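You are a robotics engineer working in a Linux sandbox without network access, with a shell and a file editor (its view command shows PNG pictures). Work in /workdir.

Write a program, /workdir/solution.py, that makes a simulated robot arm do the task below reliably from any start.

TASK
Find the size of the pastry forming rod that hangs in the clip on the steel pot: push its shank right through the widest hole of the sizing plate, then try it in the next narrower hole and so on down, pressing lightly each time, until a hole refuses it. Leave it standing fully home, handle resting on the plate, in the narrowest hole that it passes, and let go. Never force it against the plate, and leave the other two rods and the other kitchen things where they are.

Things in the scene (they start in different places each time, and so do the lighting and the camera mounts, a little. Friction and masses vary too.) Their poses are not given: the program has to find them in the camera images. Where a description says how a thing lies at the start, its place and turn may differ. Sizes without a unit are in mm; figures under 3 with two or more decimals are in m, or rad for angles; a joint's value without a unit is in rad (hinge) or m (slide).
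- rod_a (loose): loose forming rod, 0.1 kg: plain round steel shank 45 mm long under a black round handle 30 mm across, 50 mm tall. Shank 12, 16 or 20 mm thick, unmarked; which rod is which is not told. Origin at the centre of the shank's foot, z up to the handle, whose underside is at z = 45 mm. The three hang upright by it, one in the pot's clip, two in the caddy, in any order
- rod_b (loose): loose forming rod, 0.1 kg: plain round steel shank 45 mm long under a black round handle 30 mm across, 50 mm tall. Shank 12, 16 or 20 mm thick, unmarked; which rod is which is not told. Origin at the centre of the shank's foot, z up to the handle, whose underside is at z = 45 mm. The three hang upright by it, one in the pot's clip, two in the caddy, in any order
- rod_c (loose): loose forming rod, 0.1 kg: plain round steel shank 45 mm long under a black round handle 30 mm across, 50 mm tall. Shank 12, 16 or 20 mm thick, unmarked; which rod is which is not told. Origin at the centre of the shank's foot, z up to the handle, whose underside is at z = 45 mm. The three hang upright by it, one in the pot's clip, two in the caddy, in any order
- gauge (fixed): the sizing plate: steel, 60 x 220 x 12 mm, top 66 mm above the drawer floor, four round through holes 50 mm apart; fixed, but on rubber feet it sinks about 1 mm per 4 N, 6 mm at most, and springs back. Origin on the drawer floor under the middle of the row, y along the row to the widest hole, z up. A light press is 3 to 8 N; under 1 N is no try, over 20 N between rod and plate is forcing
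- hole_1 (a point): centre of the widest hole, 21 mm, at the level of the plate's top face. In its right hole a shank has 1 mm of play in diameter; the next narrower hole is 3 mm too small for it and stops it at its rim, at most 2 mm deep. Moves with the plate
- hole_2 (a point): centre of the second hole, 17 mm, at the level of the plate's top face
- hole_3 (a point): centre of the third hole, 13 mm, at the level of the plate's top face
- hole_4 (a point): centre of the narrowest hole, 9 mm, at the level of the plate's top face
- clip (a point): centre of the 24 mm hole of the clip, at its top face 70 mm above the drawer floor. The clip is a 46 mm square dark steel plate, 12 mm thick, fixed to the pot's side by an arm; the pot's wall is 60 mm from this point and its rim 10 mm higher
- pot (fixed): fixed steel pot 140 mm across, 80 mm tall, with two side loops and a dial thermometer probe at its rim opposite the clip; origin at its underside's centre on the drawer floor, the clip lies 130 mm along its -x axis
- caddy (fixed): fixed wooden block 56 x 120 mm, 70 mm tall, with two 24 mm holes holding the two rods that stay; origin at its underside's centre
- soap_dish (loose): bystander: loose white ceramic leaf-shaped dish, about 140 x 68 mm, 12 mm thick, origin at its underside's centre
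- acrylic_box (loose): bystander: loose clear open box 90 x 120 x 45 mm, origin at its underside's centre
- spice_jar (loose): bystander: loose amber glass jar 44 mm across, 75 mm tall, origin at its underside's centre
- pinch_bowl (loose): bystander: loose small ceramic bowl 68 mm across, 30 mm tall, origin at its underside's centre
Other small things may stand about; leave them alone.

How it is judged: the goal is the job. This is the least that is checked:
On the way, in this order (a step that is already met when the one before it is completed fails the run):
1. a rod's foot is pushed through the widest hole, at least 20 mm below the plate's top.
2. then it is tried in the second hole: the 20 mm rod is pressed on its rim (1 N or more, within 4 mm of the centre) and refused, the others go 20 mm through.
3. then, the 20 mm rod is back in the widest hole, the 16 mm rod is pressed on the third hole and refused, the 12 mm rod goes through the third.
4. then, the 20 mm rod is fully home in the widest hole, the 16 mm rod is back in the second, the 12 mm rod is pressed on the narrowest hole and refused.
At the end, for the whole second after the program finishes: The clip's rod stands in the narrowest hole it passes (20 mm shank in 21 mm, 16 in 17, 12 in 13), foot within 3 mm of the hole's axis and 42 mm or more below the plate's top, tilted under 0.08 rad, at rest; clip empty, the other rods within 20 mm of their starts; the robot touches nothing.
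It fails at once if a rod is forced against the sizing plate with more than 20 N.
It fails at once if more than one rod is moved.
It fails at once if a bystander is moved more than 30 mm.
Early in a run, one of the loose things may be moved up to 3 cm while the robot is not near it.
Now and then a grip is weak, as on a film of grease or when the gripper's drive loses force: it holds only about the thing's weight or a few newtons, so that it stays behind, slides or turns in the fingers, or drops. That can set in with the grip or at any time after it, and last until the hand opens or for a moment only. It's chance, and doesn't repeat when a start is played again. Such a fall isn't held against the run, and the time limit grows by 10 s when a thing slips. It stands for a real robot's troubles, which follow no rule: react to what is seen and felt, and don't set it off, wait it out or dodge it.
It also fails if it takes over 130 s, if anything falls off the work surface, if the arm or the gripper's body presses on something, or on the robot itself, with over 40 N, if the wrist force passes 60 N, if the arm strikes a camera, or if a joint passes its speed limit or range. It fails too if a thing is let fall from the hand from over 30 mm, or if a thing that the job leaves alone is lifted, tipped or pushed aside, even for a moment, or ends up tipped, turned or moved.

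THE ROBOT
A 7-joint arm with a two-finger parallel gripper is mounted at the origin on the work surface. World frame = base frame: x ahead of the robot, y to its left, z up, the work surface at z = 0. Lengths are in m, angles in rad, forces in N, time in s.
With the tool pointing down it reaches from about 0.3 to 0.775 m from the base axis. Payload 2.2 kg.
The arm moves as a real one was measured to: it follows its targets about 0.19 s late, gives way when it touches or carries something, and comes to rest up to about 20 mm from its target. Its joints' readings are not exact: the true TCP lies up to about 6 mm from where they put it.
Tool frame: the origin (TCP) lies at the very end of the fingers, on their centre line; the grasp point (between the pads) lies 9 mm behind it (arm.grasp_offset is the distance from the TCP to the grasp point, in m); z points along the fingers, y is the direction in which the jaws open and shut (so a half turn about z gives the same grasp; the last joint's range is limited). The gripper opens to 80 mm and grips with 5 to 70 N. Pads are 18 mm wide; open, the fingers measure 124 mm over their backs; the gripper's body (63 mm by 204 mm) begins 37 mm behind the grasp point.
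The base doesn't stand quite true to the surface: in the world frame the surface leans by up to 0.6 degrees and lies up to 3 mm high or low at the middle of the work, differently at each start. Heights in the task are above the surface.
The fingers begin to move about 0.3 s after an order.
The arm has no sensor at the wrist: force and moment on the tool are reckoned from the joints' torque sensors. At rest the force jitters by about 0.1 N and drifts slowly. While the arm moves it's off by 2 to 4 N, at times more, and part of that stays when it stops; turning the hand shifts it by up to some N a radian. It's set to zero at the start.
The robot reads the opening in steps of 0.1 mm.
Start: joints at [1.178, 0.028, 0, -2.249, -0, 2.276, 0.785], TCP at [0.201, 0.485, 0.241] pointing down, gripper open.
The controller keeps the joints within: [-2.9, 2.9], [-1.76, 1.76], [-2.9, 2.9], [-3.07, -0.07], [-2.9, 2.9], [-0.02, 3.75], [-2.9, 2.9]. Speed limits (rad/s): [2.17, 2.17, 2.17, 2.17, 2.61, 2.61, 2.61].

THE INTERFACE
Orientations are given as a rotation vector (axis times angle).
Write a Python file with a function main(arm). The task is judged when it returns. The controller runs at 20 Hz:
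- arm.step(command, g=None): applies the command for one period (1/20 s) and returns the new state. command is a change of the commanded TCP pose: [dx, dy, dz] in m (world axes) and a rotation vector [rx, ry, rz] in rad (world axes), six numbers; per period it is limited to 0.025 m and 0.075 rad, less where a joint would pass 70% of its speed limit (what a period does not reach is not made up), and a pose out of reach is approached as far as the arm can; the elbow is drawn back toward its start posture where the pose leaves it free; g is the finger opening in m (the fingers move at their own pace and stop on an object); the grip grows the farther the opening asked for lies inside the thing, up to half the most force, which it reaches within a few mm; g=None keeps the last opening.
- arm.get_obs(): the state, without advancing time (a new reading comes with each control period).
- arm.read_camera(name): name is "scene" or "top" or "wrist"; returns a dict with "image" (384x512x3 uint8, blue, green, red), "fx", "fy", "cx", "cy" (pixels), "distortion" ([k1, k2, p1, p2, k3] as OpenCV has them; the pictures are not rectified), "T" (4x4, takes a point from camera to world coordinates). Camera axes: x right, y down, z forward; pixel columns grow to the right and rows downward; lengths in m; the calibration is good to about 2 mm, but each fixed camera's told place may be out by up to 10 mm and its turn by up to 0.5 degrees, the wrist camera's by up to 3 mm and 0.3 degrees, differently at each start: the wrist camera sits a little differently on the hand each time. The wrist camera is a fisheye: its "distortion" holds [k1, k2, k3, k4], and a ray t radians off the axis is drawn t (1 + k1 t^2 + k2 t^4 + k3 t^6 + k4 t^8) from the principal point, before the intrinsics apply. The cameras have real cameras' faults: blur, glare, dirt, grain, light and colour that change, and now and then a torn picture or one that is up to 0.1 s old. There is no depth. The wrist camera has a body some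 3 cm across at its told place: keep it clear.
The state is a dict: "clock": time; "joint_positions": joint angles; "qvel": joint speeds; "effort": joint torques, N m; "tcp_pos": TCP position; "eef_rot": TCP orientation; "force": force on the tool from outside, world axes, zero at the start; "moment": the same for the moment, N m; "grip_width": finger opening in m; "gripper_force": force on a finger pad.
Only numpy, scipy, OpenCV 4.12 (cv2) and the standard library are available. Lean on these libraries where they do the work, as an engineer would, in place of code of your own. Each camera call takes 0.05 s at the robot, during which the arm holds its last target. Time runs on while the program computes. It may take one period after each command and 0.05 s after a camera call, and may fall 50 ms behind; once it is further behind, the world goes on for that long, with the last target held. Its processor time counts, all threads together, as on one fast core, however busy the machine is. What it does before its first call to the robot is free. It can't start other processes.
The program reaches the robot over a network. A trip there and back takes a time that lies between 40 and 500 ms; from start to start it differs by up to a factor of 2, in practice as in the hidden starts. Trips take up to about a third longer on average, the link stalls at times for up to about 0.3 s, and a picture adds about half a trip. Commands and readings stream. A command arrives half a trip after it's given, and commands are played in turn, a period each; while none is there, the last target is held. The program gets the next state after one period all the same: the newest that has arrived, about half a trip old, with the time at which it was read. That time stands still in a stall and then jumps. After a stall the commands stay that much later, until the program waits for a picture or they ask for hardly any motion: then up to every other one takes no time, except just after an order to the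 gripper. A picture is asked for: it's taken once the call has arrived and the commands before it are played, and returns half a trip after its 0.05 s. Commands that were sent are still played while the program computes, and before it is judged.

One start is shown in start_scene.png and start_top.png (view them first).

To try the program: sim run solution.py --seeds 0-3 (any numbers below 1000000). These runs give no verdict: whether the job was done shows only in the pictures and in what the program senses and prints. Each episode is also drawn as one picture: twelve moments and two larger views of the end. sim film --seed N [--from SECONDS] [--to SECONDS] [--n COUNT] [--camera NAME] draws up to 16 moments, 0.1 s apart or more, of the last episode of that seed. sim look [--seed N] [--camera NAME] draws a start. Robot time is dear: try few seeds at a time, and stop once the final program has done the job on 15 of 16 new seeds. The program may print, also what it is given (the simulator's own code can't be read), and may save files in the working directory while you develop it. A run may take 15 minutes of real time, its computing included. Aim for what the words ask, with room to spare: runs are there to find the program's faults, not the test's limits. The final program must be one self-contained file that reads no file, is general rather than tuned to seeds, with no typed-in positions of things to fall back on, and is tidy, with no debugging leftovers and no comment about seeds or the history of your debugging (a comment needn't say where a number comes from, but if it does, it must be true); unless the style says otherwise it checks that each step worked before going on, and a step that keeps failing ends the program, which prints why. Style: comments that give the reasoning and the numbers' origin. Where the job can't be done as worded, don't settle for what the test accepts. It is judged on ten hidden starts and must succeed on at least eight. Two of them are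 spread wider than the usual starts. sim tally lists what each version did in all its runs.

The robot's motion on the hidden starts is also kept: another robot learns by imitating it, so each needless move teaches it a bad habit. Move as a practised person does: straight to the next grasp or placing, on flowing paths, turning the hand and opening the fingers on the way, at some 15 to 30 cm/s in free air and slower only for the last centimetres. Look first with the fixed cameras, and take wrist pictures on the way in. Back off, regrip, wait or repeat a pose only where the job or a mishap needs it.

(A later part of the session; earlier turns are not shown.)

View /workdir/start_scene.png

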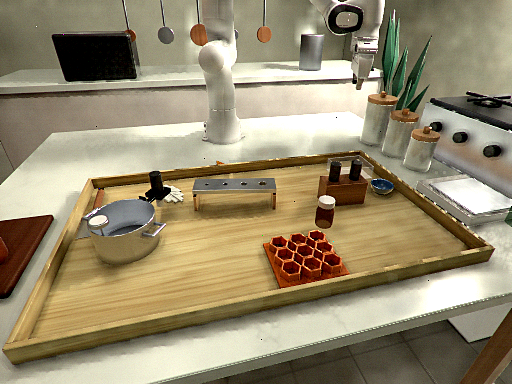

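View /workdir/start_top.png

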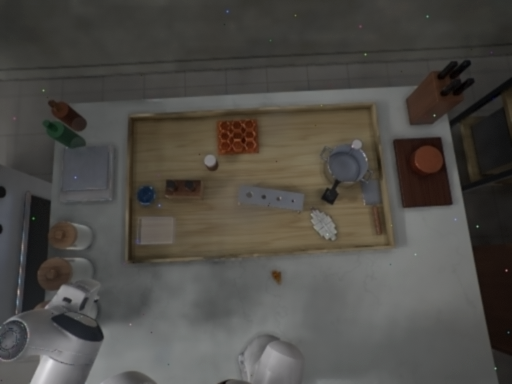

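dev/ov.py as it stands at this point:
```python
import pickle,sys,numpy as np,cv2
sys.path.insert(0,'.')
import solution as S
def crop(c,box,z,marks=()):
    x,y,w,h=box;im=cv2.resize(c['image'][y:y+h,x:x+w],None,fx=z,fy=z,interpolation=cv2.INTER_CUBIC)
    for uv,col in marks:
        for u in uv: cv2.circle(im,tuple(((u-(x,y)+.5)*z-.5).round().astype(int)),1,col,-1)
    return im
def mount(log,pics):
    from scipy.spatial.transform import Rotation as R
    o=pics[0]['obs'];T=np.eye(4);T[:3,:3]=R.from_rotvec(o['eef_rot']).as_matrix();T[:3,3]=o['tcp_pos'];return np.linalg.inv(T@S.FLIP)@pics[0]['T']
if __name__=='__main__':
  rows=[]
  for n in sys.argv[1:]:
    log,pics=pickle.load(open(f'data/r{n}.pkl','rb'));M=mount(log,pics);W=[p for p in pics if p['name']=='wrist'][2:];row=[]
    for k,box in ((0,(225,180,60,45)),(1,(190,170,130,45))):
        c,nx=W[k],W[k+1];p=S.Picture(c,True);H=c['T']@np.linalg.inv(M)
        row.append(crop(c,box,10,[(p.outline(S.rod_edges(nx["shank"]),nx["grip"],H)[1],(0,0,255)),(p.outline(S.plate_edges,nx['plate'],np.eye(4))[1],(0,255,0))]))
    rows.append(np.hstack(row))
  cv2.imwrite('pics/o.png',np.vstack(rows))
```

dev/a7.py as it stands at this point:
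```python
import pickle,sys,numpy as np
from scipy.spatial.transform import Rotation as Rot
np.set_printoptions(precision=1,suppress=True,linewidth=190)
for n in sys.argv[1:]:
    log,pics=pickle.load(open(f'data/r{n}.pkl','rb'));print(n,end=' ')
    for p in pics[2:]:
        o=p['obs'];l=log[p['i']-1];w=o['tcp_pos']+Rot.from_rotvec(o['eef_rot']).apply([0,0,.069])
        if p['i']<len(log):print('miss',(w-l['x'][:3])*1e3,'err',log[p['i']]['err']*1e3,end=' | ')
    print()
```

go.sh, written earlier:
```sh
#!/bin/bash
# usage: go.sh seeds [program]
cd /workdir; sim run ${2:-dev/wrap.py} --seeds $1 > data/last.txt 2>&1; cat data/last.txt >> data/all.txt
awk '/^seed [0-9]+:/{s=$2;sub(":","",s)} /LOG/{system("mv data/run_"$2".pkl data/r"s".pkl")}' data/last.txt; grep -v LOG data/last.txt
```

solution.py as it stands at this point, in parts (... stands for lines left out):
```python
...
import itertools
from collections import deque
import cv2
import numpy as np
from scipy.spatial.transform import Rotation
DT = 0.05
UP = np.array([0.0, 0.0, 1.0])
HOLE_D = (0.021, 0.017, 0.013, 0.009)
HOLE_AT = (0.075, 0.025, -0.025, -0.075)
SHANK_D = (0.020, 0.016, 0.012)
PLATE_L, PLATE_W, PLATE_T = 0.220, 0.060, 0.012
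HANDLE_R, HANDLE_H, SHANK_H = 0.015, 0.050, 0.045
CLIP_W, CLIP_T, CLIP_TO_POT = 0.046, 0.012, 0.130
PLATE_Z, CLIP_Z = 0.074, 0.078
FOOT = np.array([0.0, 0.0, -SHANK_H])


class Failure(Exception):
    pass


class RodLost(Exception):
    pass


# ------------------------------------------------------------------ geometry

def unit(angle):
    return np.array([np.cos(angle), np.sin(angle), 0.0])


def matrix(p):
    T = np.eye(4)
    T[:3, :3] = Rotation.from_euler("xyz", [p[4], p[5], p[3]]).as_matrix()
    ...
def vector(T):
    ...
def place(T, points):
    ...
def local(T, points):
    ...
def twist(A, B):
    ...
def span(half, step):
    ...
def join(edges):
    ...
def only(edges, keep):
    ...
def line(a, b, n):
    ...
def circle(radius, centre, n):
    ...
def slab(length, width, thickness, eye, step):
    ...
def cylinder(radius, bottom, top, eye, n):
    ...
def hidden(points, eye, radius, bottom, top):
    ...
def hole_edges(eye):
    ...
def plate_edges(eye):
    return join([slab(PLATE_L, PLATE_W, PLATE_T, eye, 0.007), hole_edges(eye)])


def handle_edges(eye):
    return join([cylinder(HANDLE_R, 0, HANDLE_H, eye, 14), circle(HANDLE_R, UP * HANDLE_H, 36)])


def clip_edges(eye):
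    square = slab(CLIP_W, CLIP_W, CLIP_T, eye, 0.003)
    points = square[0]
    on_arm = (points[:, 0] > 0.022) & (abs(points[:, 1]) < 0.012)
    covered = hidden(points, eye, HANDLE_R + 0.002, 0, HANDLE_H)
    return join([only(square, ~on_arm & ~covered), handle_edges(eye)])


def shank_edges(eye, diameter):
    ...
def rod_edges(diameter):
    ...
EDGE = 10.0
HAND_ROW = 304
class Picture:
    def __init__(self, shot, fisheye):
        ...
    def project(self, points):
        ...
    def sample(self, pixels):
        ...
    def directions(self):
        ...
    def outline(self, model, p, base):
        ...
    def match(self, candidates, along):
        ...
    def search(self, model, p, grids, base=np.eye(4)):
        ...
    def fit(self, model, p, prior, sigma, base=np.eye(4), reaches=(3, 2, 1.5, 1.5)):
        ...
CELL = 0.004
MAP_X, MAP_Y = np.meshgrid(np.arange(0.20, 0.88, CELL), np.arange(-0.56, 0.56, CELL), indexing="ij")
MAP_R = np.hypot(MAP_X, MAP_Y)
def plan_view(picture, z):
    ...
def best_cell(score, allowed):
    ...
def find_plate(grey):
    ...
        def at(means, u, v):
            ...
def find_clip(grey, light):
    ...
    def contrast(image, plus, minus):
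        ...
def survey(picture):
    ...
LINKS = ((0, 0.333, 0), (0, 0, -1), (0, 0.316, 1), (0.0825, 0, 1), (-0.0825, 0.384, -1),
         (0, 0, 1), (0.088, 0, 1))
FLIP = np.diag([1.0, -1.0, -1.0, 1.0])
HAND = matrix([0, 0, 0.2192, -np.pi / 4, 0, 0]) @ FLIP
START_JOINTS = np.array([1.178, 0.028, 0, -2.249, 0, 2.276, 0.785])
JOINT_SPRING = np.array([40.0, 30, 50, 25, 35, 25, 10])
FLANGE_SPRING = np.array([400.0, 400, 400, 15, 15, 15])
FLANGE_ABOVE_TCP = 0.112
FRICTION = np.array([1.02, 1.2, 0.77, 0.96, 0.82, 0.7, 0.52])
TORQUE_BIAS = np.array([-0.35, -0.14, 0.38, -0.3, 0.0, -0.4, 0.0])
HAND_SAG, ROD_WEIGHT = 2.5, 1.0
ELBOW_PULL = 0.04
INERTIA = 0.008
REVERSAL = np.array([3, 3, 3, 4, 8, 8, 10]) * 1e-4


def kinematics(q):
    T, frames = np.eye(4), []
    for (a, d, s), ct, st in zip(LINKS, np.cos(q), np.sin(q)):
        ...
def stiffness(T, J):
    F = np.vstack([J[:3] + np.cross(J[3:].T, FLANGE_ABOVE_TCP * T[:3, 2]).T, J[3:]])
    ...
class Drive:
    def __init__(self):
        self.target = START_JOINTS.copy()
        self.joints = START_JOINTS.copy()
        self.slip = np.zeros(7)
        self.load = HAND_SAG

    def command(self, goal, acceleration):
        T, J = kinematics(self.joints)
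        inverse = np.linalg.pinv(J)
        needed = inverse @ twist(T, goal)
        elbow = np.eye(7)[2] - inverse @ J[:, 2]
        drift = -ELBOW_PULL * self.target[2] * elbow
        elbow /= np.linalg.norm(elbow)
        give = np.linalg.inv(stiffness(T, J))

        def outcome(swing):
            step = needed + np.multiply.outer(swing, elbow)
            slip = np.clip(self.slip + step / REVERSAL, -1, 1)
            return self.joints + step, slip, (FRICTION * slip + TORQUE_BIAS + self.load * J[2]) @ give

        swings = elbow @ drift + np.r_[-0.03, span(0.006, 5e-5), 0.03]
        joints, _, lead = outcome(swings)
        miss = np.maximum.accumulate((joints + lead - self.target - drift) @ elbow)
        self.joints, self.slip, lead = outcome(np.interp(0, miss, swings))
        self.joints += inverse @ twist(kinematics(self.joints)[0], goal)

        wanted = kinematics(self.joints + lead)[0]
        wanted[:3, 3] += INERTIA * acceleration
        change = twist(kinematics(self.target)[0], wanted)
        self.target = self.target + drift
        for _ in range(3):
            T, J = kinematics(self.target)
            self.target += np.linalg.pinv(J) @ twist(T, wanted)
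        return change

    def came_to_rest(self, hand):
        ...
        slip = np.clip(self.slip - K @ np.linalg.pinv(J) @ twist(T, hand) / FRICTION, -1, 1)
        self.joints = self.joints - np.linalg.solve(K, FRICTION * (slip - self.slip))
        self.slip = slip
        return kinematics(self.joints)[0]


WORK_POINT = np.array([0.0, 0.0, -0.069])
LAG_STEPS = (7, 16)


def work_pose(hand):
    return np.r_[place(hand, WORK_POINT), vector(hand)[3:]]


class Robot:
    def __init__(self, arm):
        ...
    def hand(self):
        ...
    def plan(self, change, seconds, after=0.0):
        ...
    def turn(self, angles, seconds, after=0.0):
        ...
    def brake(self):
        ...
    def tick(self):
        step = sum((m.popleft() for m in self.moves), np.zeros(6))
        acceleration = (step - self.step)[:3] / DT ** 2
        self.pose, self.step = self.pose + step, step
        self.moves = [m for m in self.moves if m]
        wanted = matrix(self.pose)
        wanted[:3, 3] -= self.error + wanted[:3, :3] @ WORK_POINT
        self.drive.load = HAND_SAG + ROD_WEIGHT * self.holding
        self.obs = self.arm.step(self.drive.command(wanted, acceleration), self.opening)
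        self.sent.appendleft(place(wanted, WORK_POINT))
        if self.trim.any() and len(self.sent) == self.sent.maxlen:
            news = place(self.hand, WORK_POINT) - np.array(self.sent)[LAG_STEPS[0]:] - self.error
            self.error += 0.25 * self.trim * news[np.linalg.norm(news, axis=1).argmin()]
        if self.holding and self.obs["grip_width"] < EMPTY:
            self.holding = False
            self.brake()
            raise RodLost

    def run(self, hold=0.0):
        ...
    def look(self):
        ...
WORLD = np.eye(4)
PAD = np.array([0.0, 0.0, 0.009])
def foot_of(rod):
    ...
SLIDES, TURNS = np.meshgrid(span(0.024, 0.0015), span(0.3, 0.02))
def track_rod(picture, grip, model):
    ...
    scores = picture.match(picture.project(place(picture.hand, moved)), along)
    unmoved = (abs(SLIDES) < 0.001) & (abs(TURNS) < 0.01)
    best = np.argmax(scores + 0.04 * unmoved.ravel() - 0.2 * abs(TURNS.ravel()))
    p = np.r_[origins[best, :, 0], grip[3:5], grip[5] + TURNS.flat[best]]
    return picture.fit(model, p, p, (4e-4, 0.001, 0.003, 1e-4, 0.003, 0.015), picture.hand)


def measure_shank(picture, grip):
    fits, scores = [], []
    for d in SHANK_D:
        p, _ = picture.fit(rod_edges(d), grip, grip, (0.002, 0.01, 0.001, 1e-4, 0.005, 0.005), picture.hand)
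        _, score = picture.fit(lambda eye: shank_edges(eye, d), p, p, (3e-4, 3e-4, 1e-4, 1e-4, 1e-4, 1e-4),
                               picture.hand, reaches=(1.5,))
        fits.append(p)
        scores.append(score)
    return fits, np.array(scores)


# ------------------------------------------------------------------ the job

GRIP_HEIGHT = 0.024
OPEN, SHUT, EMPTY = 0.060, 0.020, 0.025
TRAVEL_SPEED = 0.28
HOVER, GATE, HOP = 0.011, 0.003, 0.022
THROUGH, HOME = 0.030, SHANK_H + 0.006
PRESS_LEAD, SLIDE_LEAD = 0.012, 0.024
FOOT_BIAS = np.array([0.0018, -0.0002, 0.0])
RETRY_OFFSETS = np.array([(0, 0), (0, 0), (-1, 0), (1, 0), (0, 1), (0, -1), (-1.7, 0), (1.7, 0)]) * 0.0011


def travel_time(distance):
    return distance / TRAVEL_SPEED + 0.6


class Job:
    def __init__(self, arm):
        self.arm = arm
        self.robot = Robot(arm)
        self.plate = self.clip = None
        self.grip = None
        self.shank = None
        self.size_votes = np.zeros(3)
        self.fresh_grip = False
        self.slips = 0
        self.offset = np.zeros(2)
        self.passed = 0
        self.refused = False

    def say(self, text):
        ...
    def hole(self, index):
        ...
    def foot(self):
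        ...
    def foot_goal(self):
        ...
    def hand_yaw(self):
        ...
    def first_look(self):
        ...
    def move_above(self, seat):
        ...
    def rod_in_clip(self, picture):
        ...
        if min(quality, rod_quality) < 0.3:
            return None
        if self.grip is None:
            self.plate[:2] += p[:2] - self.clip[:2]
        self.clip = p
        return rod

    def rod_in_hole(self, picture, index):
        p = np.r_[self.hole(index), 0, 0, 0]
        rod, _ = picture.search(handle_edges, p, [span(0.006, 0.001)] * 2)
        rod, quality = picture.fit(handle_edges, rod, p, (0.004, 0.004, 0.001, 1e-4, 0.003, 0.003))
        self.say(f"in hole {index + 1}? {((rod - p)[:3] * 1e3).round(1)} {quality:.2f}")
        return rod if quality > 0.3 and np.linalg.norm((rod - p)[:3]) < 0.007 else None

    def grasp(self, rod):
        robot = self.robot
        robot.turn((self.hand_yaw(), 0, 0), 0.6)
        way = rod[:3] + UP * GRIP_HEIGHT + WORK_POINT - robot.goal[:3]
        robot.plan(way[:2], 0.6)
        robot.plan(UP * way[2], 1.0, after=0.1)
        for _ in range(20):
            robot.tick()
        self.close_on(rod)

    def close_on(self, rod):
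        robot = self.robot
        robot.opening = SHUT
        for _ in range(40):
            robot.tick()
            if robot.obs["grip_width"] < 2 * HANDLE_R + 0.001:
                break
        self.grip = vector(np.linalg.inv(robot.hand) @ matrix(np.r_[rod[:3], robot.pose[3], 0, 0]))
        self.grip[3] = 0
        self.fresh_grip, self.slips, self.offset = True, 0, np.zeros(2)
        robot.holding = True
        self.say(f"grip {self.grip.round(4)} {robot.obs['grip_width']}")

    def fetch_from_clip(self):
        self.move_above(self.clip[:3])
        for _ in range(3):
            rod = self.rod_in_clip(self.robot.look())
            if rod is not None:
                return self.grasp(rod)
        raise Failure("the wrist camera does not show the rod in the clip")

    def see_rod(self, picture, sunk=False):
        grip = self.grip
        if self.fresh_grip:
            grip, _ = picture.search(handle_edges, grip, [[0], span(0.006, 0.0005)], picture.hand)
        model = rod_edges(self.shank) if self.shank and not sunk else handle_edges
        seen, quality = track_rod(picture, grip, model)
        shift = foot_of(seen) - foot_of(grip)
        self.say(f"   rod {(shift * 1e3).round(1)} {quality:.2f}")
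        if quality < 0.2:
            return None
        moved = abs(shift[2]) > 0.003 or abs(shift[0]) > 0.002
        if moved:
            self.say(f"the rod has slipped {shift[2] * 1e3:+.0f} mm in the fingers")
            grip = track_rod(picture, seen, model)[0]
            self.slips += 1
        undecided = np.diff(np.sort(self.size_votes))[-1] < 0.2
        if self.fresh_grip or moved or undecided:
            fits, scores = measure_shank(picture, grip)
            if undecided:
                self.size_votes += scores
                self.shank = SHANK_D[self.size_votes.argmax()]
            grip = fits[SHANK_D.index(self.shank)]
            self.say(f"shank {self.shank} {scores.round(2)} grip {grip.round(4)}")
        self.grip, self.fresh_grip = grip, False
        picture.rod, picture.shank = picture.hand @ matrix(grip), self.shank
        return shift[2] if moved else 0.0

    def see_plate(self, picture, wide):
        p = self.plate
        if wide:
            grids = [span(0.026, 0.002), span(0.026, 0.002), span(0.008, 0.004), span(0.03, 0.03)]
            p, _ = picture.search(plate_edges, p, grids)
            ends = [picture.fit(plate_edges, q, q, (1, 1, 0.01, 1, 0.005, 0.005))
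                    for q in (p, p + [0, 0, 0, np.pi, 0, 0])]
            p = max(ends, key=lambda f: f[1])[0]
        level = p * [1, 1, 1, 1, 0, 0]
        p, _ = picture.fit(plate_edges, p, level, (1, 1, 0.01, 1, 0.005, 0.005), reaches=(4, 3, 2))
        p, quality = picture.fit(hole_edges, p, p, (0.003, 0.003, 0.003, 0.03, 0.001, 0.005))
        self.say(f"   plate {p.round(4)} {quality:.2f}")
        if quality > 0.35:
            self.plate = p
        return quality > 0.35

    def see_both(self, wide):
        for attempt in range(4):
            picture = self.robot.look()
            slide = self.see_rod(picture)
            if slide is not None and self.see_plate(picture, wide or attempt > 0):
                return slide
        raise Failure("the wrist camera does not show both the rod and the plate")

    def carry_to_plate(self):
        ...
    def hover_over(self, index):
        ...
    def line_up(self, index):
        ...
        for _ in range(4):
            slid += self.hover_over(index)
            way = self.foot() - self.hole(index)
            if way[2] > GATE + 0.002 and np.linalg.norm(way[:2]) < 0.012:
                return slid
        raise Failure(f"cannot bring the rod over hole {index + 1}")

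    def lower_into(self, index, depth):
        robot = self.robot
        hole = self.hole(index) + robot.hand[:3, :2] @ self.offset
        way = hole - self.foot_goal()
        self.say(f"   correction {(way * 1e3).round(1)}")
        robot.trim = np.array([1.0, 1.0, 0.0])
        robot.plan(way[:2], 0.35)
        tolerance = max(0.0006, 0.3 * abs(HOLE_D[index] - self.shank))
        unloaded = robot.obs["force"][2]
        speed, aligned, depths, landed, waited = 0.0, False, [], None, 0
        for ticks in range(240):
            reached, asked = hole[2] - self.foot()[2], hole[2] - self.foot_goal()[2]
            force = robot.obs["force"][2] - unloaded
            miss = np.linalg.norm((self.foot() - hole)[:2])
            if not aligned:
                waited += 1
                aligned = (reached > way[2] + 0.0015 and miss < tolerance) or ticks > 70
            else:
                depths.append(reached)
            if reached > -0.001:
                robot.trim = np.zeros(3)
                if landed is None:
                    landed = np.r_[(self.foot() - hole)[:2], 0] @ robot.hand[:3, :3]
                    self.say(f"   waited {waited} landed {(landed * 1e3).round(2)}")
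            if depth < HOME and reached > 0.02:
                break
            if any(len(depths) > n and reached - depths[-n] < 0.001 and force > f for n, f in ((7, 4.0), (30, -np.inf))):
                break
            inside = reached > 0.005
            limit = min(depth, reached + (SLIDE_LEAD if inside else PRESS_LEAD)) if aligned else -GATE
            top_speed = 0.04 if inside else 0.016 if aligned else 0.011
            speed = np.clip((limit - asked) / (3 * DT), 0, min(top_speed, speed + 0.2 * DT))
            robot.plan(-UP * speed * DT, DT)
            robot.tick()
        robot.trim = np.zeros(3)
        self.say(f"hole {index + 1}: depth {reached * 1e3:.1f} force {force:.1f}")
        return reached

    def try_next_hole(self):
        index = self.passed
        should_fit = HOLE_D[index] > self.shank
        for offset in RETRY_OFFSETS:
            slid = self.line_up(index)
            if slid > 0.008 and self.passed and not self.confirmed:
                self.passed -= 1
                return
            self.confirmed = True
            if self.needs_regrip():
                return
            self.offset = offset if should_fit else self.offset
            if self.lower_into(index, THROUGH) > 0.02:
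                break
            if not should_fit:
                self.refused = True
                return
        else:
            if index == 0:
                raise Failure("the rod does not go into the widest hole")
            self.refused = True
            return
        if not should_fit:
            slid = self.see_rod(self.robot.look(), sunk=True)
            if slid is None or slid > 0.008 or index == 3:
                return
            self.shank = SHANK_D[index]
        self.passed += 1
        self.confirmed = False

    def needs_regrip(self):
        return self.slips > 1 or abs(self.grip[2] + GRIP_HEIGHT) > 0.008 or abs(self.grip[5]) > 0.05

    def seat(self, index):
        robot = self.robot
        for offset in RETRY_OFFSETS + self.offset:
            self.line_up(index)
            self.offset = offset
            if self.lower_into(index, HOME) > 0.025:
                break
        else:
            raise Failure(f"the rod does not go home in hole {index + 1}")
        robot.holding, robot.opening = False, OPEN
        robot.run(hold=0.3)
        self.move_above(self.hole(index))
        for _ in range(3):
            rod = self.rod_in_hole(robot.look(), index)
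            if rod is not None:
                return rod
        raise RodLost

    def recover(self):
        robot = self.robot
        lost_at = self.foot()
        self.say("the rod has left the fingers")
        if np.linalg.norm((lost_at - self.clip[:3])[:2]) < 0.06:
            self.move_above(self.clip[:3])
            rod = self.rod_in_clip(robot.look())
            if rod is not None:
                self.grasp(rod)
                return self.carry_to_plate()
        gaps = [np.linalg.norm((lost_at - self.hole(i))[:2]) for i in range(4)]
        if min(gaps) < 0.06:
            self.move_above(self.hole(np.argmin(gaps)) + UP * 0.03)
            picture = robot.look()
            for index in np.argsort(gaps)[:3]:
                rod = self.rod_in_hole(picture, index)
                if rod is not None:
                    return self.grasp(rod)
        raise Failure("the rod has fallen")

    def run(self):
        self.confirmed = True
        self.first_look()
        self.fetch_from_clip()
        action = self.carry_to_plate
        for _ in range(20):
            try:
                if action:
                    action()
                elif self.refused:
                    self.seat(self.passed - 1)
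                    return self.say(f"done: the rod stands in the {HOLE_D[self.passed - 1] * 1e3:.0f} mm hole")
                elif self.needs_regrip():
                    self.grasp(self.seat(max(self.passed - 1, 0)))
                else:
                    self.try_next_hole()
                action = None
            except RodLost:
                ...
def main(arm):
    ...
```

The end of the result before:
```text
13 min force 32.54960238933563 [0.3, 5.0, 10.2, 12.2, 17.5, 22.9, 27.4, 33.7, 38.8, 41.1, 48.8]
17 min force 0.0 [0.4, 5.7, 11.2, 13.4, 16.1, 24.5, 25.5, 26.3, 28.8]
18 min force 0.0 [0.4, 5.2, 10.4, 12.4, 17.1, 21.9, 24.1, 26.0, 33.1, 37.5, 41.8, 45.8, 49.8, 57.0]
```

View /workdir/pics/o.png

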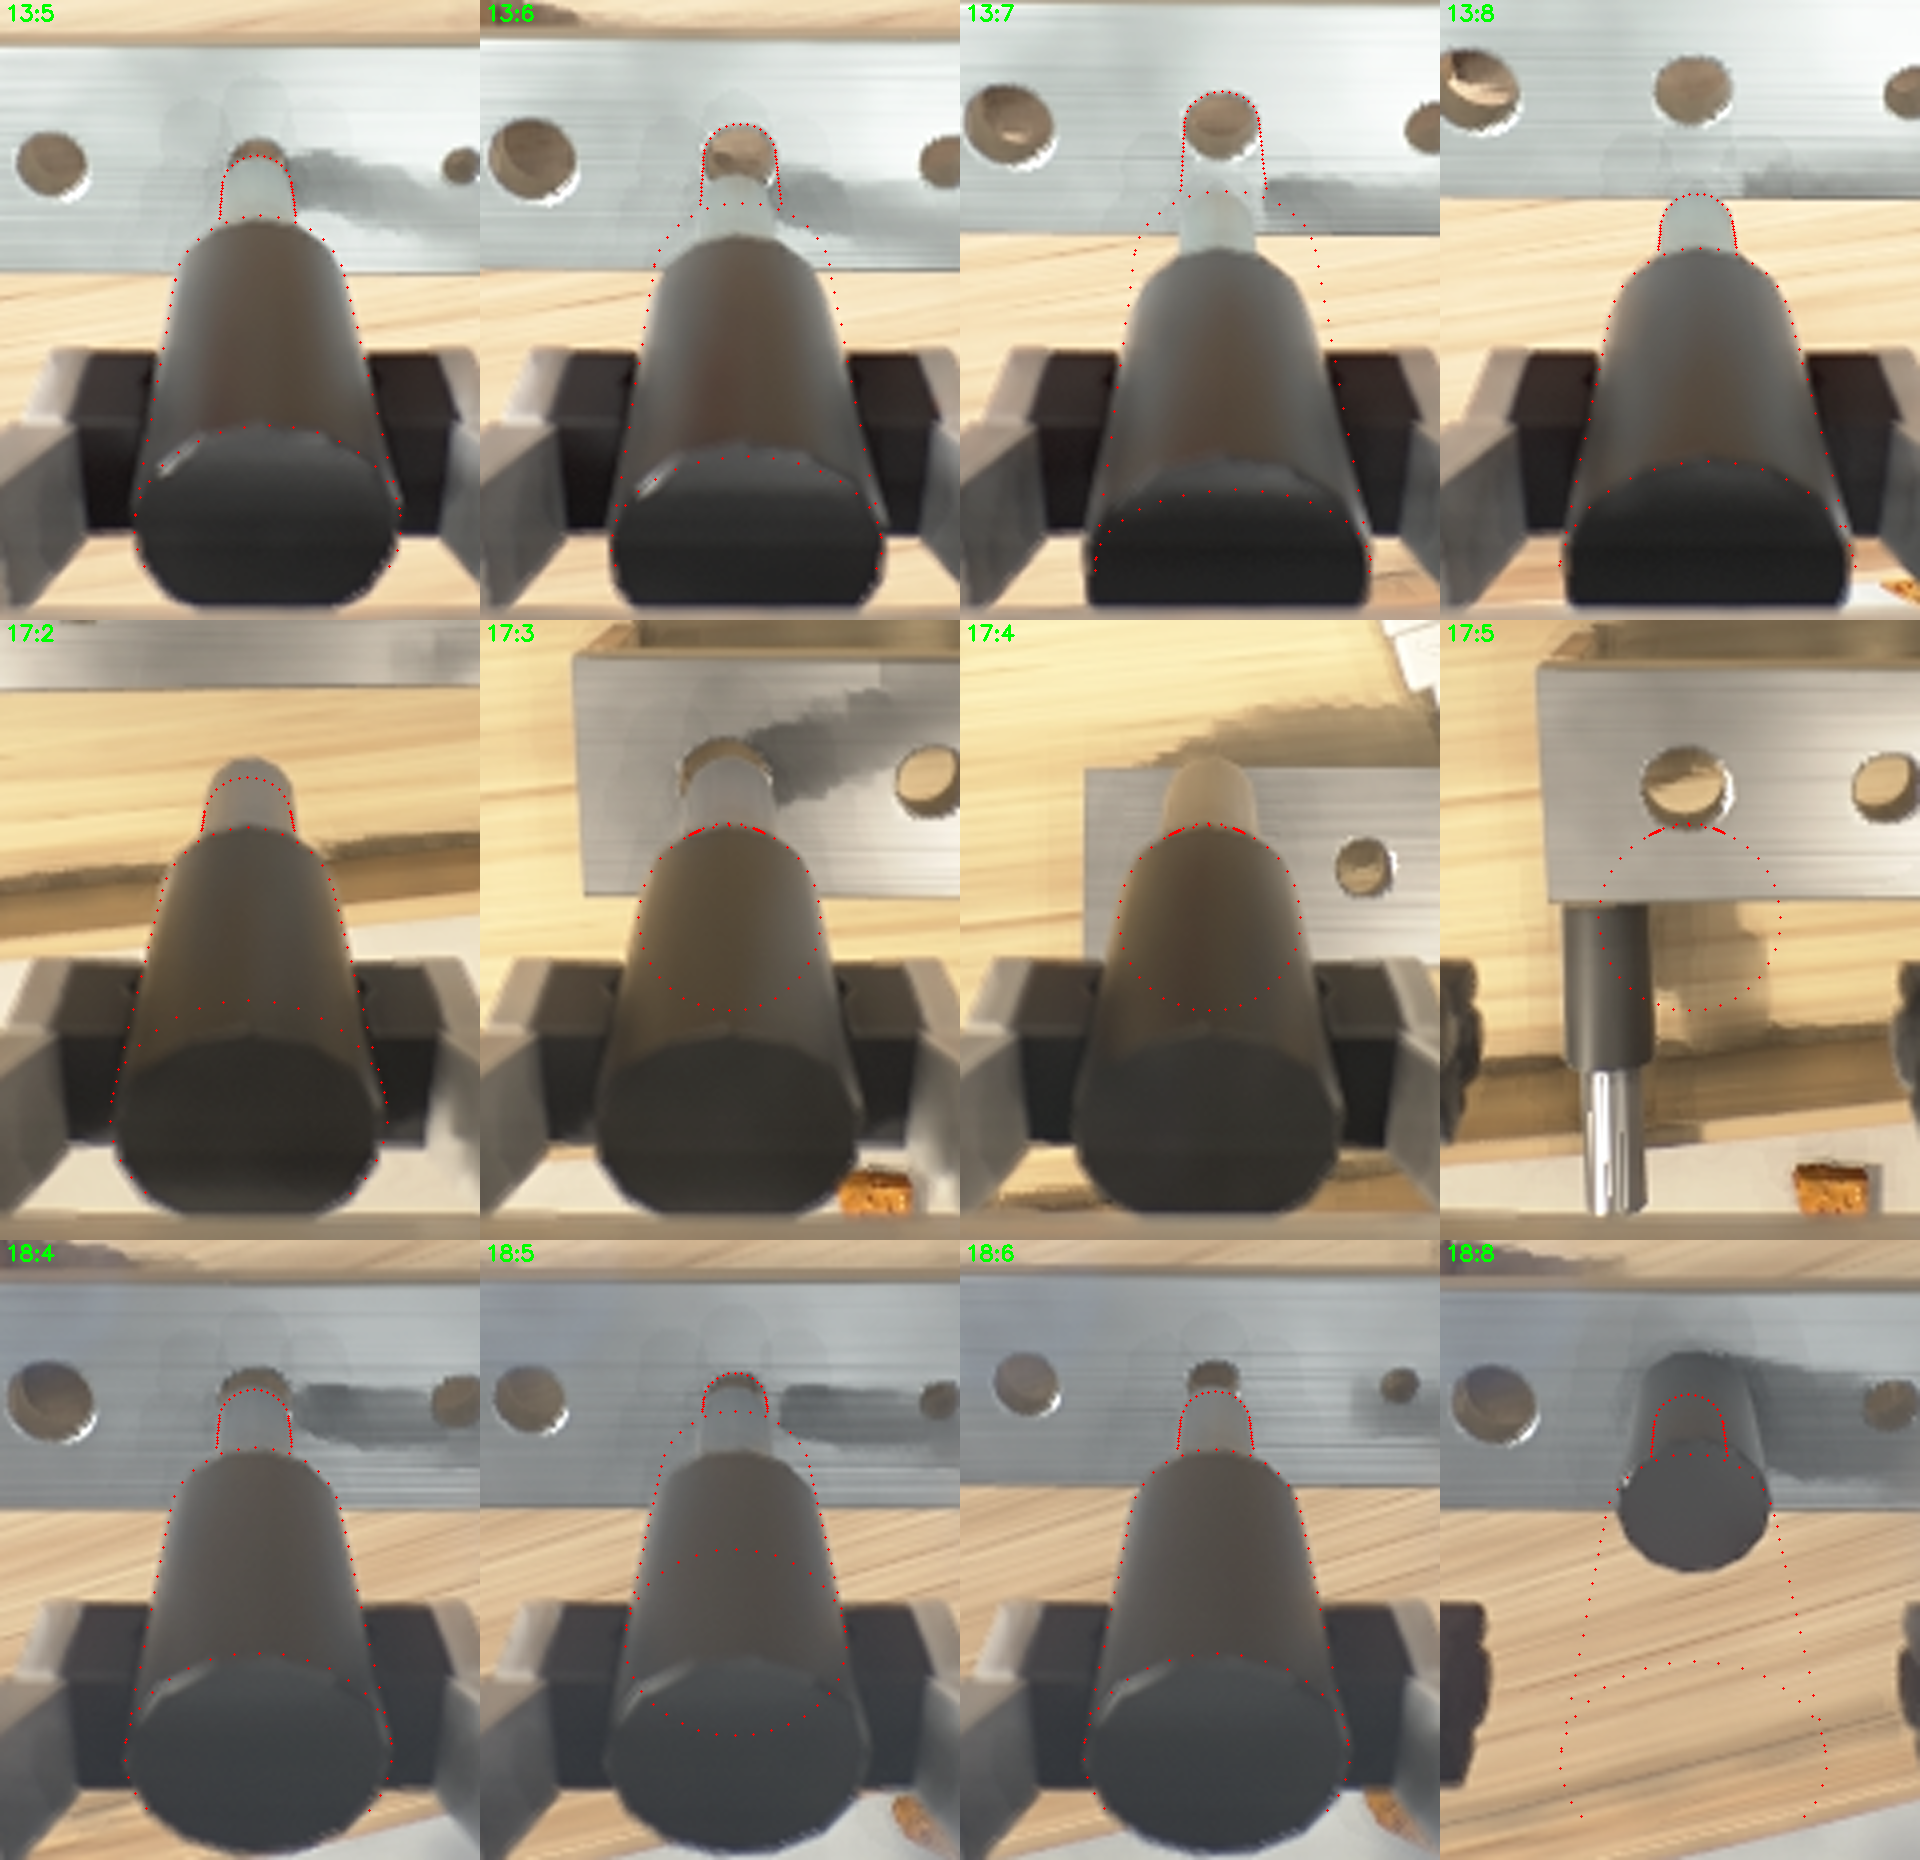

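```bash
cd /workdir; cat > dev/t4.py <<'E'
from ov import *
import glob
np.set_printoptions(precision=1,suppress=True,linewidth=190)
def arc(eye):
    r=S.circle(S.HANDLE_R,np.zeros(3),72);return S.only(r,r[0][:,:2]@eye[:2]>0.5*S.HANDLE_R*np.hypot(*eye[:2]))
for f in [f'p{i}' for i in range(1,13)]+[f'r{i}' for i in range(13,19)]:
    log,pics=pickle.load(open(f'data/{f}.pkl','rb'));M=mount(log,pics);W=[p for p in pics if p['name']=='wrist'];o=[];g=W[2]['grip']
    p=S.Picture(W[2],True);p.hand=W[2]['T']@np.linalg.inv(M);g=p.search(S.handle_edges,g,[[0],S.span(.006,.0005)],p.hand)[0]
    res=[]
    for d in S.SHANK_D:
        t,q=S.track_rod(p,g,S.rod_edges(d));res.append((q,d,(S.foot_of(t)-S.foot_of(g))*1e3))
    q,d,sh=max(res,key=lambda r:r[0]);print(f,d,np.round([r[0]*100 for r in res]),sh,end=' :: ')
    g=S.measure_shank(p,g)[0][S.SHANK_D.index(d)]
    for c in W[2:8]:
        if c['obs']['grip_width']>.04:break
        p=S.Picture(c,True);H=c['T']@np.linalg.inv(M)
        t,q=p.fit(arc,g,g,(1e-5,1e-5,.01,1e-5,1e-5,1e-5),H,(2,1.5));o.append(f'{(t-g)[2]*1e3:.1f}/{q:.2f}')
    print(' '.join(o))
E
python3 dev/t4.py
```

```text
p1 0.012 [32. 38. 50.] [ 0.3 -0.7  0.9] :: -0.0/0.77 -0.1/0.84 -0.1/0.85 0.1/0.86
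p2 0.012 [23. 39. 58.] [-0.3 -0.2  0.9] :: -0.0/0.96 0.2/0.74 0.2/0.69 0.6/0.36
p3 0.02 [56. 42. 31.] [ 0.   0.1 -0.2] :: 0.7/0.82 0.8/0.74 0.8/0.77 0.5/0.62
p4 0.012 [34. 51. 61.] [-0.2 -0.3  1.7] :: 0.1/0.83 0.3/0.83 0.4/0.80 -0.3/0.25
p5 0.016 [36. 68. 34.] [-0.4 -0.8  0.1] :: 0.2/0.94 0.5/0.90 0.7/0.95
p6 0.02 [62. 41. 29.] [-0.2 -0.2  1.6] :: 0.7/0.89 0.6/0.97 0.7/0.63
p7 0.02 [45. 38. 24.] [0.1 0.4 1.4] :: -0.1/0.95 0.0/0.76 -1.1/0.55
p8 0.02 [50. 35. 30.] [ 0.4 -1.2  0.9] :: 0.1/0.84 0.3/0.94 -0.3/0.55
p9 0.016 [52. 61. 53.] [ 0.4 -1.1  0.6] :: -0.1/0.95 0.1/0.85 0.5/0.86
p10 0.016 [30. 57. 37.] [-0.2  0.1  1.6] :: -0.4/0.96 -0.2/0.79 -3.8/0.20
p11 0.012 [25. 46. 54.] [ 0.  -0.5  1.5] :: -0.0/0.98 0.1/0.92 0.4/0.64
p12 0.02 [61. 43. 43.] [-0.1 -0.7 -0.5] :: 1.6/0.95 1.7/0.74 1.6/0.83
r13 0.016 [45. 70. 40.] [-0.1 -0.3  0.6] :: 0.9/0.97 0.9/0.96 1.0/0.97 1.6/0.97 -1.2/0.14 2.5/0.15
r14 0.02 [64. 41. 25.] [ 0.4 -0.8 -0.8] :: 0.3/0.94 0.3/0.79 0.4/0.75 0.4/0.78 0.4/0.77
r15 0.016 [45. 68. 39.] [-0.4 -0.4  0.6] :: 0.8/0.96 0.9/0.96 1.0/0.96 1.0/0.97 1.0/0.96
r16 0.02 [65. 38. 33.] [ 0.2 -1.1 -0.2] :: 0.6/0.95 0.7/0.90 0.7/0.89 0.7/0.85
r17 0.02 [64. 41. 40.] [ 0.1 -0.8  0.6] :: 0.3/0.92 0.5/0.92 0.6/0.92
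r18 0.016 [51. 74. 38.] [-0.1 -0.4 -0.2] :: 1.0/0.93 1.3/0.82 1.3/0.85 1.3/0.84 1.2/0.88 1.3/0.85
```

```bash
cd /workdir; python3 - <<'E'
s=open('solution.py').read()
def rep(a,b):
    global s
    assert s.count(a)==1,a
    s=s.replace(a,b)
def cut(a,b,new):
    global s
    i=s.index(a);j=s.index(b,i);s=s[:i]+new+s[j:]
rep("INERTIA = 0.008","DAMPING, INERTIA = 0.08, 0.012")
rep("def command(self, goal, acceleration):","def command(self, goal, velocity, acceleration):")
rep("+= INERTIA * acceleration","+= DAMPING * velocity + INERTIA * acceleration")
rep("self.drive.command(wanted, acceleration)","self.drive.command(wanted, step[:3] / DT, acceleration)")
rep("LAG_STEPS = (7, 16)","LAG_STEPS = (6, 15)")
rep('''class RodLost(Exception):
    pass
''','''class RodLost(Exception):
    pass


class RodMoved(Exception):
    pass
''')
rep("def clip_edges(eye):",'''def shoulder_edges(eye):
    rim = circle(HANDLE_R, np.zeros(3), 72)
    return only(rim, rim[0][:, :2] @ eye[:2] > 0.5 * HANDLE_R * np.hypot(eye[0], eye[1]))


def clip_edges(eye):''')
cut("def measure_shank(","# ------------------------------------------------------------------ the job",'''def measure_rod(picture, grip, sizes):
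    grip, _ = picture.search(handle_edges, grip, [[0], span(0.006, 0.0005)], picture.hand)
    seen, quality, size = max(((*track_rod(picture, grip, rod_edges(d)), d) for d in sizes), key=lambda f: f[1])
    shift = foot_of(seen) - foot_of(grip)
    moved = abs(shift[2]) > 0.003 or abs(shift[0]) > 0.002
    if moved:
        grip, quality = track_rod(picture, seen, rod_edges(size))
    grip, _ = picture.fit(rod_edges(size), grip, grip, (0.002, 0.01, 0.001, 1e-4, 0.005, 0.005), picture.hand)
    return grip, size, quality, shift[2] if moved else None


def shoulder_height(picture, grip):
    p, quality = picture.fit(shoulder_edges, grip, grip, (1e-5, 1e-5, 0.01, 1e-5, 1e-5, 1e-5),
                             picture.hand, reaches=(2, 1.5))
    return p[2] if quality > 0.35 else np.nan


''')
rep("OPEN, SHUT, EMPTY = 0.060,","OPEN, SHUT, EMPTY = 0.056,")
rep("SHANK_H + 0.006","SHANK_H + 0.009")
rep("np.array([(0, 0), (0, 0), (-1, 0), (1, 0), (0, 1), (0, -1), (-1.7, 0), (1.7, 0)]) * 0.0011","np.array([(0, 0), (-1, 0), (1, 0), (0, 1), (0, -1), (-2, 0), (2, 0), (0, 2), (0, -2)]) * 0.001")
rep('''        self.size_votes = np.zeros(3)
        self.fresh_grip = False
''','''        self.shoulder = None
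        self.unproven = False
''')
rep("self.fresh_grip, self.slips, self.offset = True, 0, np.zeros(2)","self.shoulder, self.slips, self.offset = None, 0, np.zeros(2)")
cut("    def rod_in_hole(","    def grasp(",'''    def upright_rod(self, picture, seat):
        p = np.r_[seat, 0, 0, 0]
        rod, _ = picture.search(handle_edges, p, [span(0.006, 0.001)] * 2)
        rod, quality = picture.fit(handle_edges, rod, p, (0.004, 0.004, 0.001, 1e-4, 0.003, 0.003))
        self.say(f"at {seat.round(3)}? {((rod - p)[:3] * 1e3).round(1)} {quality:.2f}")
        return rod if quality > 0.35 and np.linalg.norm((rod - p)[:3]) < 0.007 else None

''')
cut("    def see_rod(","    def see_plate(","")
rep('''    def see_plate(self, picture, wide):
''','''    def see_plate(self, picture, wide):
        picture.rod, picture.shank = picture.hand @ matrix(self.grip), self.shank
''')
cut("    def see_both(","    def lower_into(",'''    def inspect(self):
        robot = self.robot
        view = self.plate[:3] + UP * 0.06 - 0.035 * unit(self.hand_yaw()) + 0.03 * unit(self.plate[3])
        robot.plan(UP * (view - self.foot_goal())[2], 1.2)
        robot.turn((self.hand_yaw(), 0, 0), 1.0, after=0.7)
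        way = view - self.foot_goal()
        robot.plan(way, max(travel_time(np.linalg.norm(way)), 1.0), after=0.7)
        for _ in range(3):
            picture = robot.look()
            grip, size, quality, slide = measure_rod(picture, self.grip, [self.shank] if self.shank else SHANK_D)
            self.say(f"shank {size} {quality:.2f} grip {grip.round(4)} {slide}")
            if quality < 0.3:
                continue
            self.grip, self.shank, self.shoulder = grip, size, shoulder_height(picture, grip)
            if slide is not None:
                self.say(f"the rod has slipped {slide * 1e3:+.0f} mm in the fingers")
                self.slips += 1
                if slide > 0.008 and self.unproven:
                    self.passed -= 1
            self.unproven = False
            self.just_inspected = True
            if self.see_plate(picture, wide=True):
                return
        raise Failure("the wrist camera does not show both the rod and the plate")

    def hover_over(self, index):
        robot = self.robot
        way = self.hole(index) - self.foot_goal()
        far = np.linalg.norm(way[:2]) > 0.01
        rise = max(way[2] + (HOP if far else HOVER + 0.002), 0)
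        lift = 0.5 + 7 * rise if rise else 0.0
        if rise:
            robot.plan(UP * rise, lift)
        seconds = max(travel_time(np.linalg.norm(way[:2])), 1.0) if far else 0.4
        pitch = self.grip[5] if abs(self.grip[5]) > 0.02 else 0.0
        robot.turn((self.hand_yaw(), 0, -pitch), seconds, after=0.6 * lift)
        way = self.hole(index) + UP * HOVER - self.foot_goal()
        robot.plan(way[:2], seconds, after=0.6 * lift)
        robot.plan(UP * way[2], seconds - 0.1, after=0.6 * lift + 0.3)

    def line_up(self, index):
        self.hover_over(index)
        for attempt in range(4):
            picture = self.robot.look()
            change = shoulder_height(picture, self.grip) - self.shoulder
            self.say(f"   shoulder {change * 1e3:.1f}")
            if abs(change) > 0.001 or (np.isnan(change) and not self.just_inspected):
                raise RodMoved
            if self.see_plate(picture, wide=attempt > 0):
                way = self.foot() - self.hole(index)
                if way[2] > GATE + 0.002 and np.linalg.norm(way[:2]) < 0.012:
                    self.unproven = self.just_inspected = False
                    return
                self.hover_over(index)
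        raise Failure(f"cannot bring the rod over hole {index + 1}")

''')
rep("((7, 4.0), (30, -np.inf))","((12 if HOLE_D[index] > self.shank and reached < 0.02 else 6, 3.5), (30, -np.inf))")
rep("        return reached\n","        return reached, force\n")
cut("    def try_next_hole(","def main(",'''    def try_next_hole(self):
        index = self.passed
        should_fit = HOLE_D[index] > self.shank
        for offset in RETRY_OFFSETS + self.offset if should_fit else [self.offset]:
            self.line_up(index)
            if self.lower_into(index, offset, THROUGH)[0] > 0.02:
                break
        else:
            if index == 0:
                raise Failure("the rod does not go into the widest hole")
            self.refused = True
            return
        if not should_fit:
            self.line_up(index)
            if index == len(SHANK_D):
                raise Failure("the rod seems to pass the narrowest hole")
            self.shank = SHANK_D[index]
        self.passed, self.unproven, self.offset = index + 1, True, offset

    def needs_regrip(self):
        return self.slips > 1 or abs(self.grip[2] + GRIP_HEIGHT) > 0.008 or abs(self.grip[5]) > 0.05

    def seat(self, index):
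        robot = self.robot
        short = np.clip(self.grip[2] + GRIP_HEIGHT - 0.004, 0, 0.012)
        for offset in RETRY_OFFSETS + self.offset:
            self.line_up(index)
            reached, force = self.lower_into(index, offset, HOME - 2 * short)
            if reached > 0.025 and (force > 2 or short):
                break
        else:
            raise Failure(f"the rod does not go home in hole {index + 1}")
        robot.holding, robot.opening = False, OPEN
        robot.run(hold=0.3)
        self.move_above(self.hole(index))
        for _ in range(3):
            rod = self.upright_rod(robot.look(), self.hole(index))
            if rod is not None:
                return rod
        raise RodLost

    def recover(self):
        robot = self.robot
        lost_at = self.foot()
        self.say("the rod has left the fingers")
        if np.linalg.norm((lost_at - self.clip[:3])[:2]) < 0.06:
            self.move_above(self.clip[:3])
            rod = self.rod_in_clip(robot.look())
            if rod is not None:
                return self.grasp(rod)
        gaps = [np.linalg.norm((lost_at - self.hole(i))[:2]) for i in range(4)]
        if min(gaps) < 0.06:
            self.move_above(self.hole(np.argmin(gaps)) + UP * 0.035)
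            picture = robot.look()
            for index, lift in itertools.product(np.argsort(gaps)[:2], (0, SHANK_H)):
                rod = self.upright_rod(picture, self.hole(index) + UP * lift)
                if rod is not None:
                    return self.grasp(rod)
        raise Failure("the rod has fallen")

    def run(self):
        self.first_look()
        self.fetch_from_clip()
        for _ in range(30):
            try:
                if not self.robot.holding:
                    self.recover()
                elif self.shoulder is None:
                    self.inspect()
                elif self.needs_regrip() and not (self.refused and self.passed == 1):
                    self.grasp(self.seat(0))
                elif not self.refused:
                    self.try_next_hole()
                else:
                    self.seat(self.passed - 1)
                    return self.say(f"done: the rod stands in the {HOLE_D[self.passed - 1] * 1e3:.0f} mm hole")
            except RodMoved:
                self.shoulder = None
            except RodLost:
                pass
        raise Failure("too many mishaps")


''')
rep("def lower_into(self, index, depth):","def lower_into(self, index, offset, depth):")
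rep("@ self.offset\n","@ offset\n")
rep("if depth < HOME and reached > 0.02:","if depth <= THROUGH and reached > 0.02:")
rep("np.clip(self.grip[2] + GRIP_HEIGHT - 0.004, 0, 0.012)","np.clip(self.grip[2] + GRIP_HEIGHT - 0.004, 0, 0.01)")
open('solution.py','w').write(s)
E
dev/go.sh 17-22 | grep -v -e drawn -e ' plate ' -e clip -e printed; python3 dev/a7.py 17 18 19 20
```

```text
seed 17: ran (31.77 s, 0.29 s of it while the program computed)
  peaks (forces smoothed over 0.04 s; joint_speed as a share of its limit): {'wrist_N': 6.7, 'joint_speed': 0.36}
      7.9 s  grip [ 0.0031 -0.0014 -0.0234  0.     -0.0028  0.0008] 0.029298
     11.2 s  shank 0.02 0.62 grip [ 0.0027 -0.0002 -0.0234  0.     -0.007  -0.0002] None
     13.3 s     shoulder 0.2
     13.3 s     correction [  4.    0.2 -10.1]
     15.0 s     waited 18 landed [-0.34  0.04  0.  ]
     16.2 s  hole 1: depth 21.9 force 0.4
     18.9 s     shoulder 0.2
     18.9 s     correction [ -0.5  -0.4 -11.8]
     20.4 s     waited 14 landed [-0.18 -0.15  0.  ]
     20.9 s  hole 2: depth 2.4 force 3.8
     23.6 s     shoulder 0.2
     23.6 s     correction [  1.1   0.5 -10. ]
     25.1 s     waited 17 landed [-0.16 -0.02  0.  ]
     27.5 s  hole 1: depth 48.2 force 6.0
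     30.2 s  at [ 0.474 -0.014  0.077]? [-1.1 -0.9 -1.3] 0.55
     30.2 s  done: the rod stands in the 21 mm hole
seed 18: ran (33.25 s, 0.53 s of it while the program computed)
  peaks (forces smoothed over 0.04 s; joint_speed as a share of its limit): {'wrist_N': 6.1, 'joint_speed': 0.37}
      7.4 s  grip [ 0.0019 -0.0006 -0.0232  0.     -0.0023  0.0004] 0.030324
     10.6 s  shank 0.016 0.72 grip [ 0.0012 -0.0012 -0.0236  0.     -0.01   -0.0013] None
     12.6 s     shoulder 0.3
     12.6 s     correction [  4.1   1.1 -10. ]
     14.0 s     waited 14 landed [-0.14  0.06  0.  ]
     15.1 s  hole 1: depth 21.5 force 1.3
     17.4 s     shoulder 0.3
     17.4 s     correction [ -0.8  -0.3 -11.3]
     18.7 s     waited 12 landed [-0.06 -0.17  0.  ]
     19.7 s  hole 2: depth 20.4 force -0.5
     22.0 s     shoulder 0.3
     22.0 s     correction [ -0.6  -0.1 -11.4]
     23.3 s     waited 12 landed [-0.08 -0.17  0.  ]
     23.8 s  hole 3: depth 1.7 force 3.8
     26.1 s     shoulder 0.3
     26.1 s     correction [  1.   -0.3 -10.1]
     27.3 s     waited 13 landed [-0.01 -0.04  0.  ]
     29.2 s  hole 2: depth 47.2 force 4.6
     31.8 s  at [0.527 0.002 0.078]? [-0.7  0.2 -0.9] 0.57
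     31.8 s  done: the rod stands in the 17 mm hole
seed 19: ran (37.86 s, 0.34 s of it while the program computed)
  peaks (forces smoothed over 0.04 s; joint_speed as a share of its limit): {'wrist_N': 6.23, 'joint_speed': 0.36}
      8.0 s  grip [ 0.0018 -0.0005 -0.0237  0.     -0.0019  0.0002] 0.029298
     11.7 s  shank 0.016 0.70 grip [ 0.0015  0.0008 -0.0239  0.     -0.0075 -0.0015] None
     14.1 s     shoulder 0.2
     14.1 s     correction [  3.2   1.5 -12. ]
     15.7 s     waited 17 landed [-0.4  -0.26 -0.  ]
     17.2 s  hole 1: depth 21.1 force 0.4
     19.9 s     shoulder 0.2
     19.9 s     correction [ -0.1   0.1 -10.5]
     21.3 s     waited 14 landed [-0.04 -0.11 -0.  ]
     22.4 s  hole 2: depth 20.3 force 0.3
     25.0 s     shoulder 0.3
     25.0 s     correction [ -0.7  -0.  -11.1]
     26.5 s     waited 14 landed [-0.05 -0.18 -0.  ]
     26.9 s  hole 3: depth 1.1 force 3.6
     29.6 s     shoulder 0.2
     29.6 s     correction [ 1.5 -0.3 -9.6]
     31.3 s     waited 18 landed [ 0.04 -0.24 -0.  ]
     33.5 s  hole 2: depth 46.8 force 4.5
     36.3 s  at [0.513 0.073 0.075]? [-0.5 -0.4 -1. ] 0.58
     36.3 s  done: the rod stands in the 17 mm hole
seed 20: ran (35.47 s, 0.31 s of it while the program computed)
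  peaks (forces smoothed over 0.04 s; joint_speed as a share of its limit): {'wrist_N': 6.69, 'joint_speed': 0.4}
      7.9 s  grip [ 0.0011 -0.0009 -0.0231  0.     -0.0029  0.001 ] 0.029298
     11.9 s  shank 0.016 0.57 grip [ 0.0011 -0.0013 -0.0226  0.     -0.0069 -0.0037] None
     13.9 s     shoulder 0.1
     13.9 s     correction [  4.3   1.6 -11.2]
     15.2 s     waited 13 landed [-0.68 -0.18  0.  ]
     16.2 s  hole 1: depth 20.5 force -0.7
     18.6 s     shoulder 0.1
     18.6 s     correction [ -0.4  -0.9 -11. ]
     19.9 s     waited 13 landed [-0.22  0.14 -0.  ]
     21.0 s  hole 2: depth 20.9 force 0.2
     23.4 s     shoulder 0.1
     23.4 s     correction [ -1.    0.1 -11.6]
     24.9 s     waited 14 landed [-0.43 -0.26 -0.  ]
     25.3 s  hole 3: depth 2.1 force 3.5
     27.8 s     shoulder 0.1
     27.8 s     correction [ 1.2  0.1 -9.9]
     29.0 s     waited 13 landed [-0.33  0.23 -0.  ]
     31.4 s  hole 2: depth 48.7 force 6.5
     34.0 s  at [0.447 0.08  0.075]? [-1.1  0.1 -1. ] 0.57
     34.0 s  done: the rod stands in the 17 mm hole
seed 21: ran (44.04 s, 0.41 s of it while the program computed)
  peaks (forces smoothed over 0.04 s; joint_speed as a share of its limit): {'wrist_N': 6.42, 'joint_speed': 0.31}
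      7.9 s  grip [ 0.0019 -0.0001 -0.0235  0.     -0.0013 -0.0002] 0.029298
     11.6 s  shank 0.012 0.62 grip [ 0.0012 -0.0012 -0.0233  0.     -0.0112 -0.0012] None
     13.9 s     shoulder 0.2
     13.9 s     correction [ 4.2  2.2 -9.8]
     15.5 s     waited 16 landed [-0.2   0.09  0.  ]
     16.8 s  hole 1: depth 20.6 force 1.2
     19.4 s     shoulder 0.2
     19.4 s     correction [ -1.4  -0.4 -10.5]
     21.2 s     waited 18 landed [-0.01 -0.12 -0.  ]
     22.4 s  hole 2: depth 20.8 force -0.4
     25.1 s     shoulder 0.3
     25.1 s     correction [ -1.5  -0.  -11. ]
     26.9 s     waited 19 landed [-0.5   0.03 -0.  ]
     28.1 s  hole 3: depth 21.0 force 0.4
     30.8 s     shoulder 0.3
     30.8 s     correction [ -0.7   0.6 -11.9]
     32.5 s     waited 18 landed [-0.11  0.22  0.  ]
     32.9 s  hole 4: depth 1.2 force 4.0
     35.5 s     shoulder 0.3
     35.5 s     correction [ 1.8 -0.6 -8.7]
     37.3 s     waited 20 landed [ 0.21 -0.39 -0.  ]
     39.5 s  hole 3: depth 48.2 force 5.1
     42.4 s  at [0.545 0.151 0.075]? [-0.5 -0.1 -0.9] 0.61
     42.4 s  done: the rod stands in the 13 mm hole
seed 22: ran (41.1 s, 0.22 s of it while the program computed)
  peaks (forces smoothed over 0.04 s; joint_speed as a share of its limit): {'wrist_N': 5.98, 'joint_speed': 0.43}
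      7.8 s  grip [-0.0007 -0.0002 -0.024   0.     -0.0016  0.0007] 0.029298
     11.2 s  shank 0.012 0.69 grip [-0.0009 -0.0012 -0.0238  0.     -0.0111  0.    ] None
     13.3 s     shoulder 0.2
     13.3 s     correction [  3.6   1.4 -10.7]
     14.7 s     waited 14 landed [-0.06  0.18 -0.  ]
     15.9 s  hole 1: depth 23.3 force 1.4
     18.4 s     shoulder 0.1
     18.4 s     correction [ -0.7  -0.1 -10.8]
     19.8 s     waited 14 landed [-0.27 -0.31  0.  ]
     21.0 s  hole 2: depth 20.8 force 0.5
     23.6 s     shoulder 0.2
     23.6 s     correction [ -0.7  -0.2 -11.8]
     25.0 s     waited 15 landed [-0.24 -0.14  0.  ]
     26.1 s  hole 3: depth 20.7 force 0.8
     28.6 s     shoulder 0.2
     28.6 s     correction [ -1.1  -0.1 -12. ]
     30.1 s     waited 14 landed [-0.24  0.63 -0.  ]
     30.6 s  hole 4: depth 0.7 force 3.5
     33.2 s     shoulder 0.2
     33.2 s     correction [ 1.3 -0.7 -9. ]
     34.6 s     waited 16 landed [ 0.21 -0.39  0.  ]
     36.8 s  hole 3: depth 47.5 force 5.4
     39.6 s  at [ 0.535 -0.029  0.072]? [-0.3 -0.3 -1.1] 0.67
     39.6 s  done: the rod stands in the 13 mm hole
6 run
17 miss [-1.3  1.  -0.8] err [ 0.2  0.1 -0.2] | miss [-0.8  1.1  0.9] err [ 0.1  0.1 -0.2] | miss [-2.7  1.4 -0.4] err [-0.1  0.2  0. ] | miss [-0.1 -0.2 -0.1] err [0.  0.5 0. ] | miss [ 0.1  0.2 -0.1] err [-0.1  0.4  0. ] | 
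18 miss [-1.   1.3 -0.5] err [ 0.1  0.2 -0. ] | miss [-0.2  1.2 -0. ] err [ 0.1  0.1 -0. ] | miss [-3.6 -0.3 -0.9] err [-0.1  0.3  0. ] | miss [ 0.2 -0.1 -0.2] err [-0.3  0.3  0.1] | miss [ 0.2 -0.2 -0.2] err [-0.2  0.1  0.1] | miss [-0.5  0.6 -0.4] err [-0.4 -0.   0.2] | 
19 miss [-1.8  1.  -1.1] err [ 0.3 -0.1 -0.4] | miss [-0.6  1.3 -0.1] err [ 0.1  0.3 -0.4] | miss [-3.5 -1.1 -0.1] err [-0.2  0.3 -0.3] | miss [ 0.  -0.2 -0.3] err [-0.5  0.3 -0.2] | miss [ 0.3 -0.2 -0.2] err [-0.5  0.1 -0.1] | miss [-0.9  0.4 -0.6] err [-0.7 -0.1 -0.1] | 
20 miss [-2.3  2.2 -1.5] err [ 0.6 -0.  -0.5] | miss [-1.8  0.6  1.3] err [ 0.2  0.  -0.4] | miss [-3.8 -0.7 -0.6] err [-0.1  0.2 -0.3] | miss [ 0.1  0.2 -0.2] err [-0.3  0.3 -0.3] | miss [ 0.2 -0.5 -0.2] err [-0.3  0.4 -0.2] | miss [-0.4  0.3 -0.3] err [-0.4  0.  -0.2] |
```

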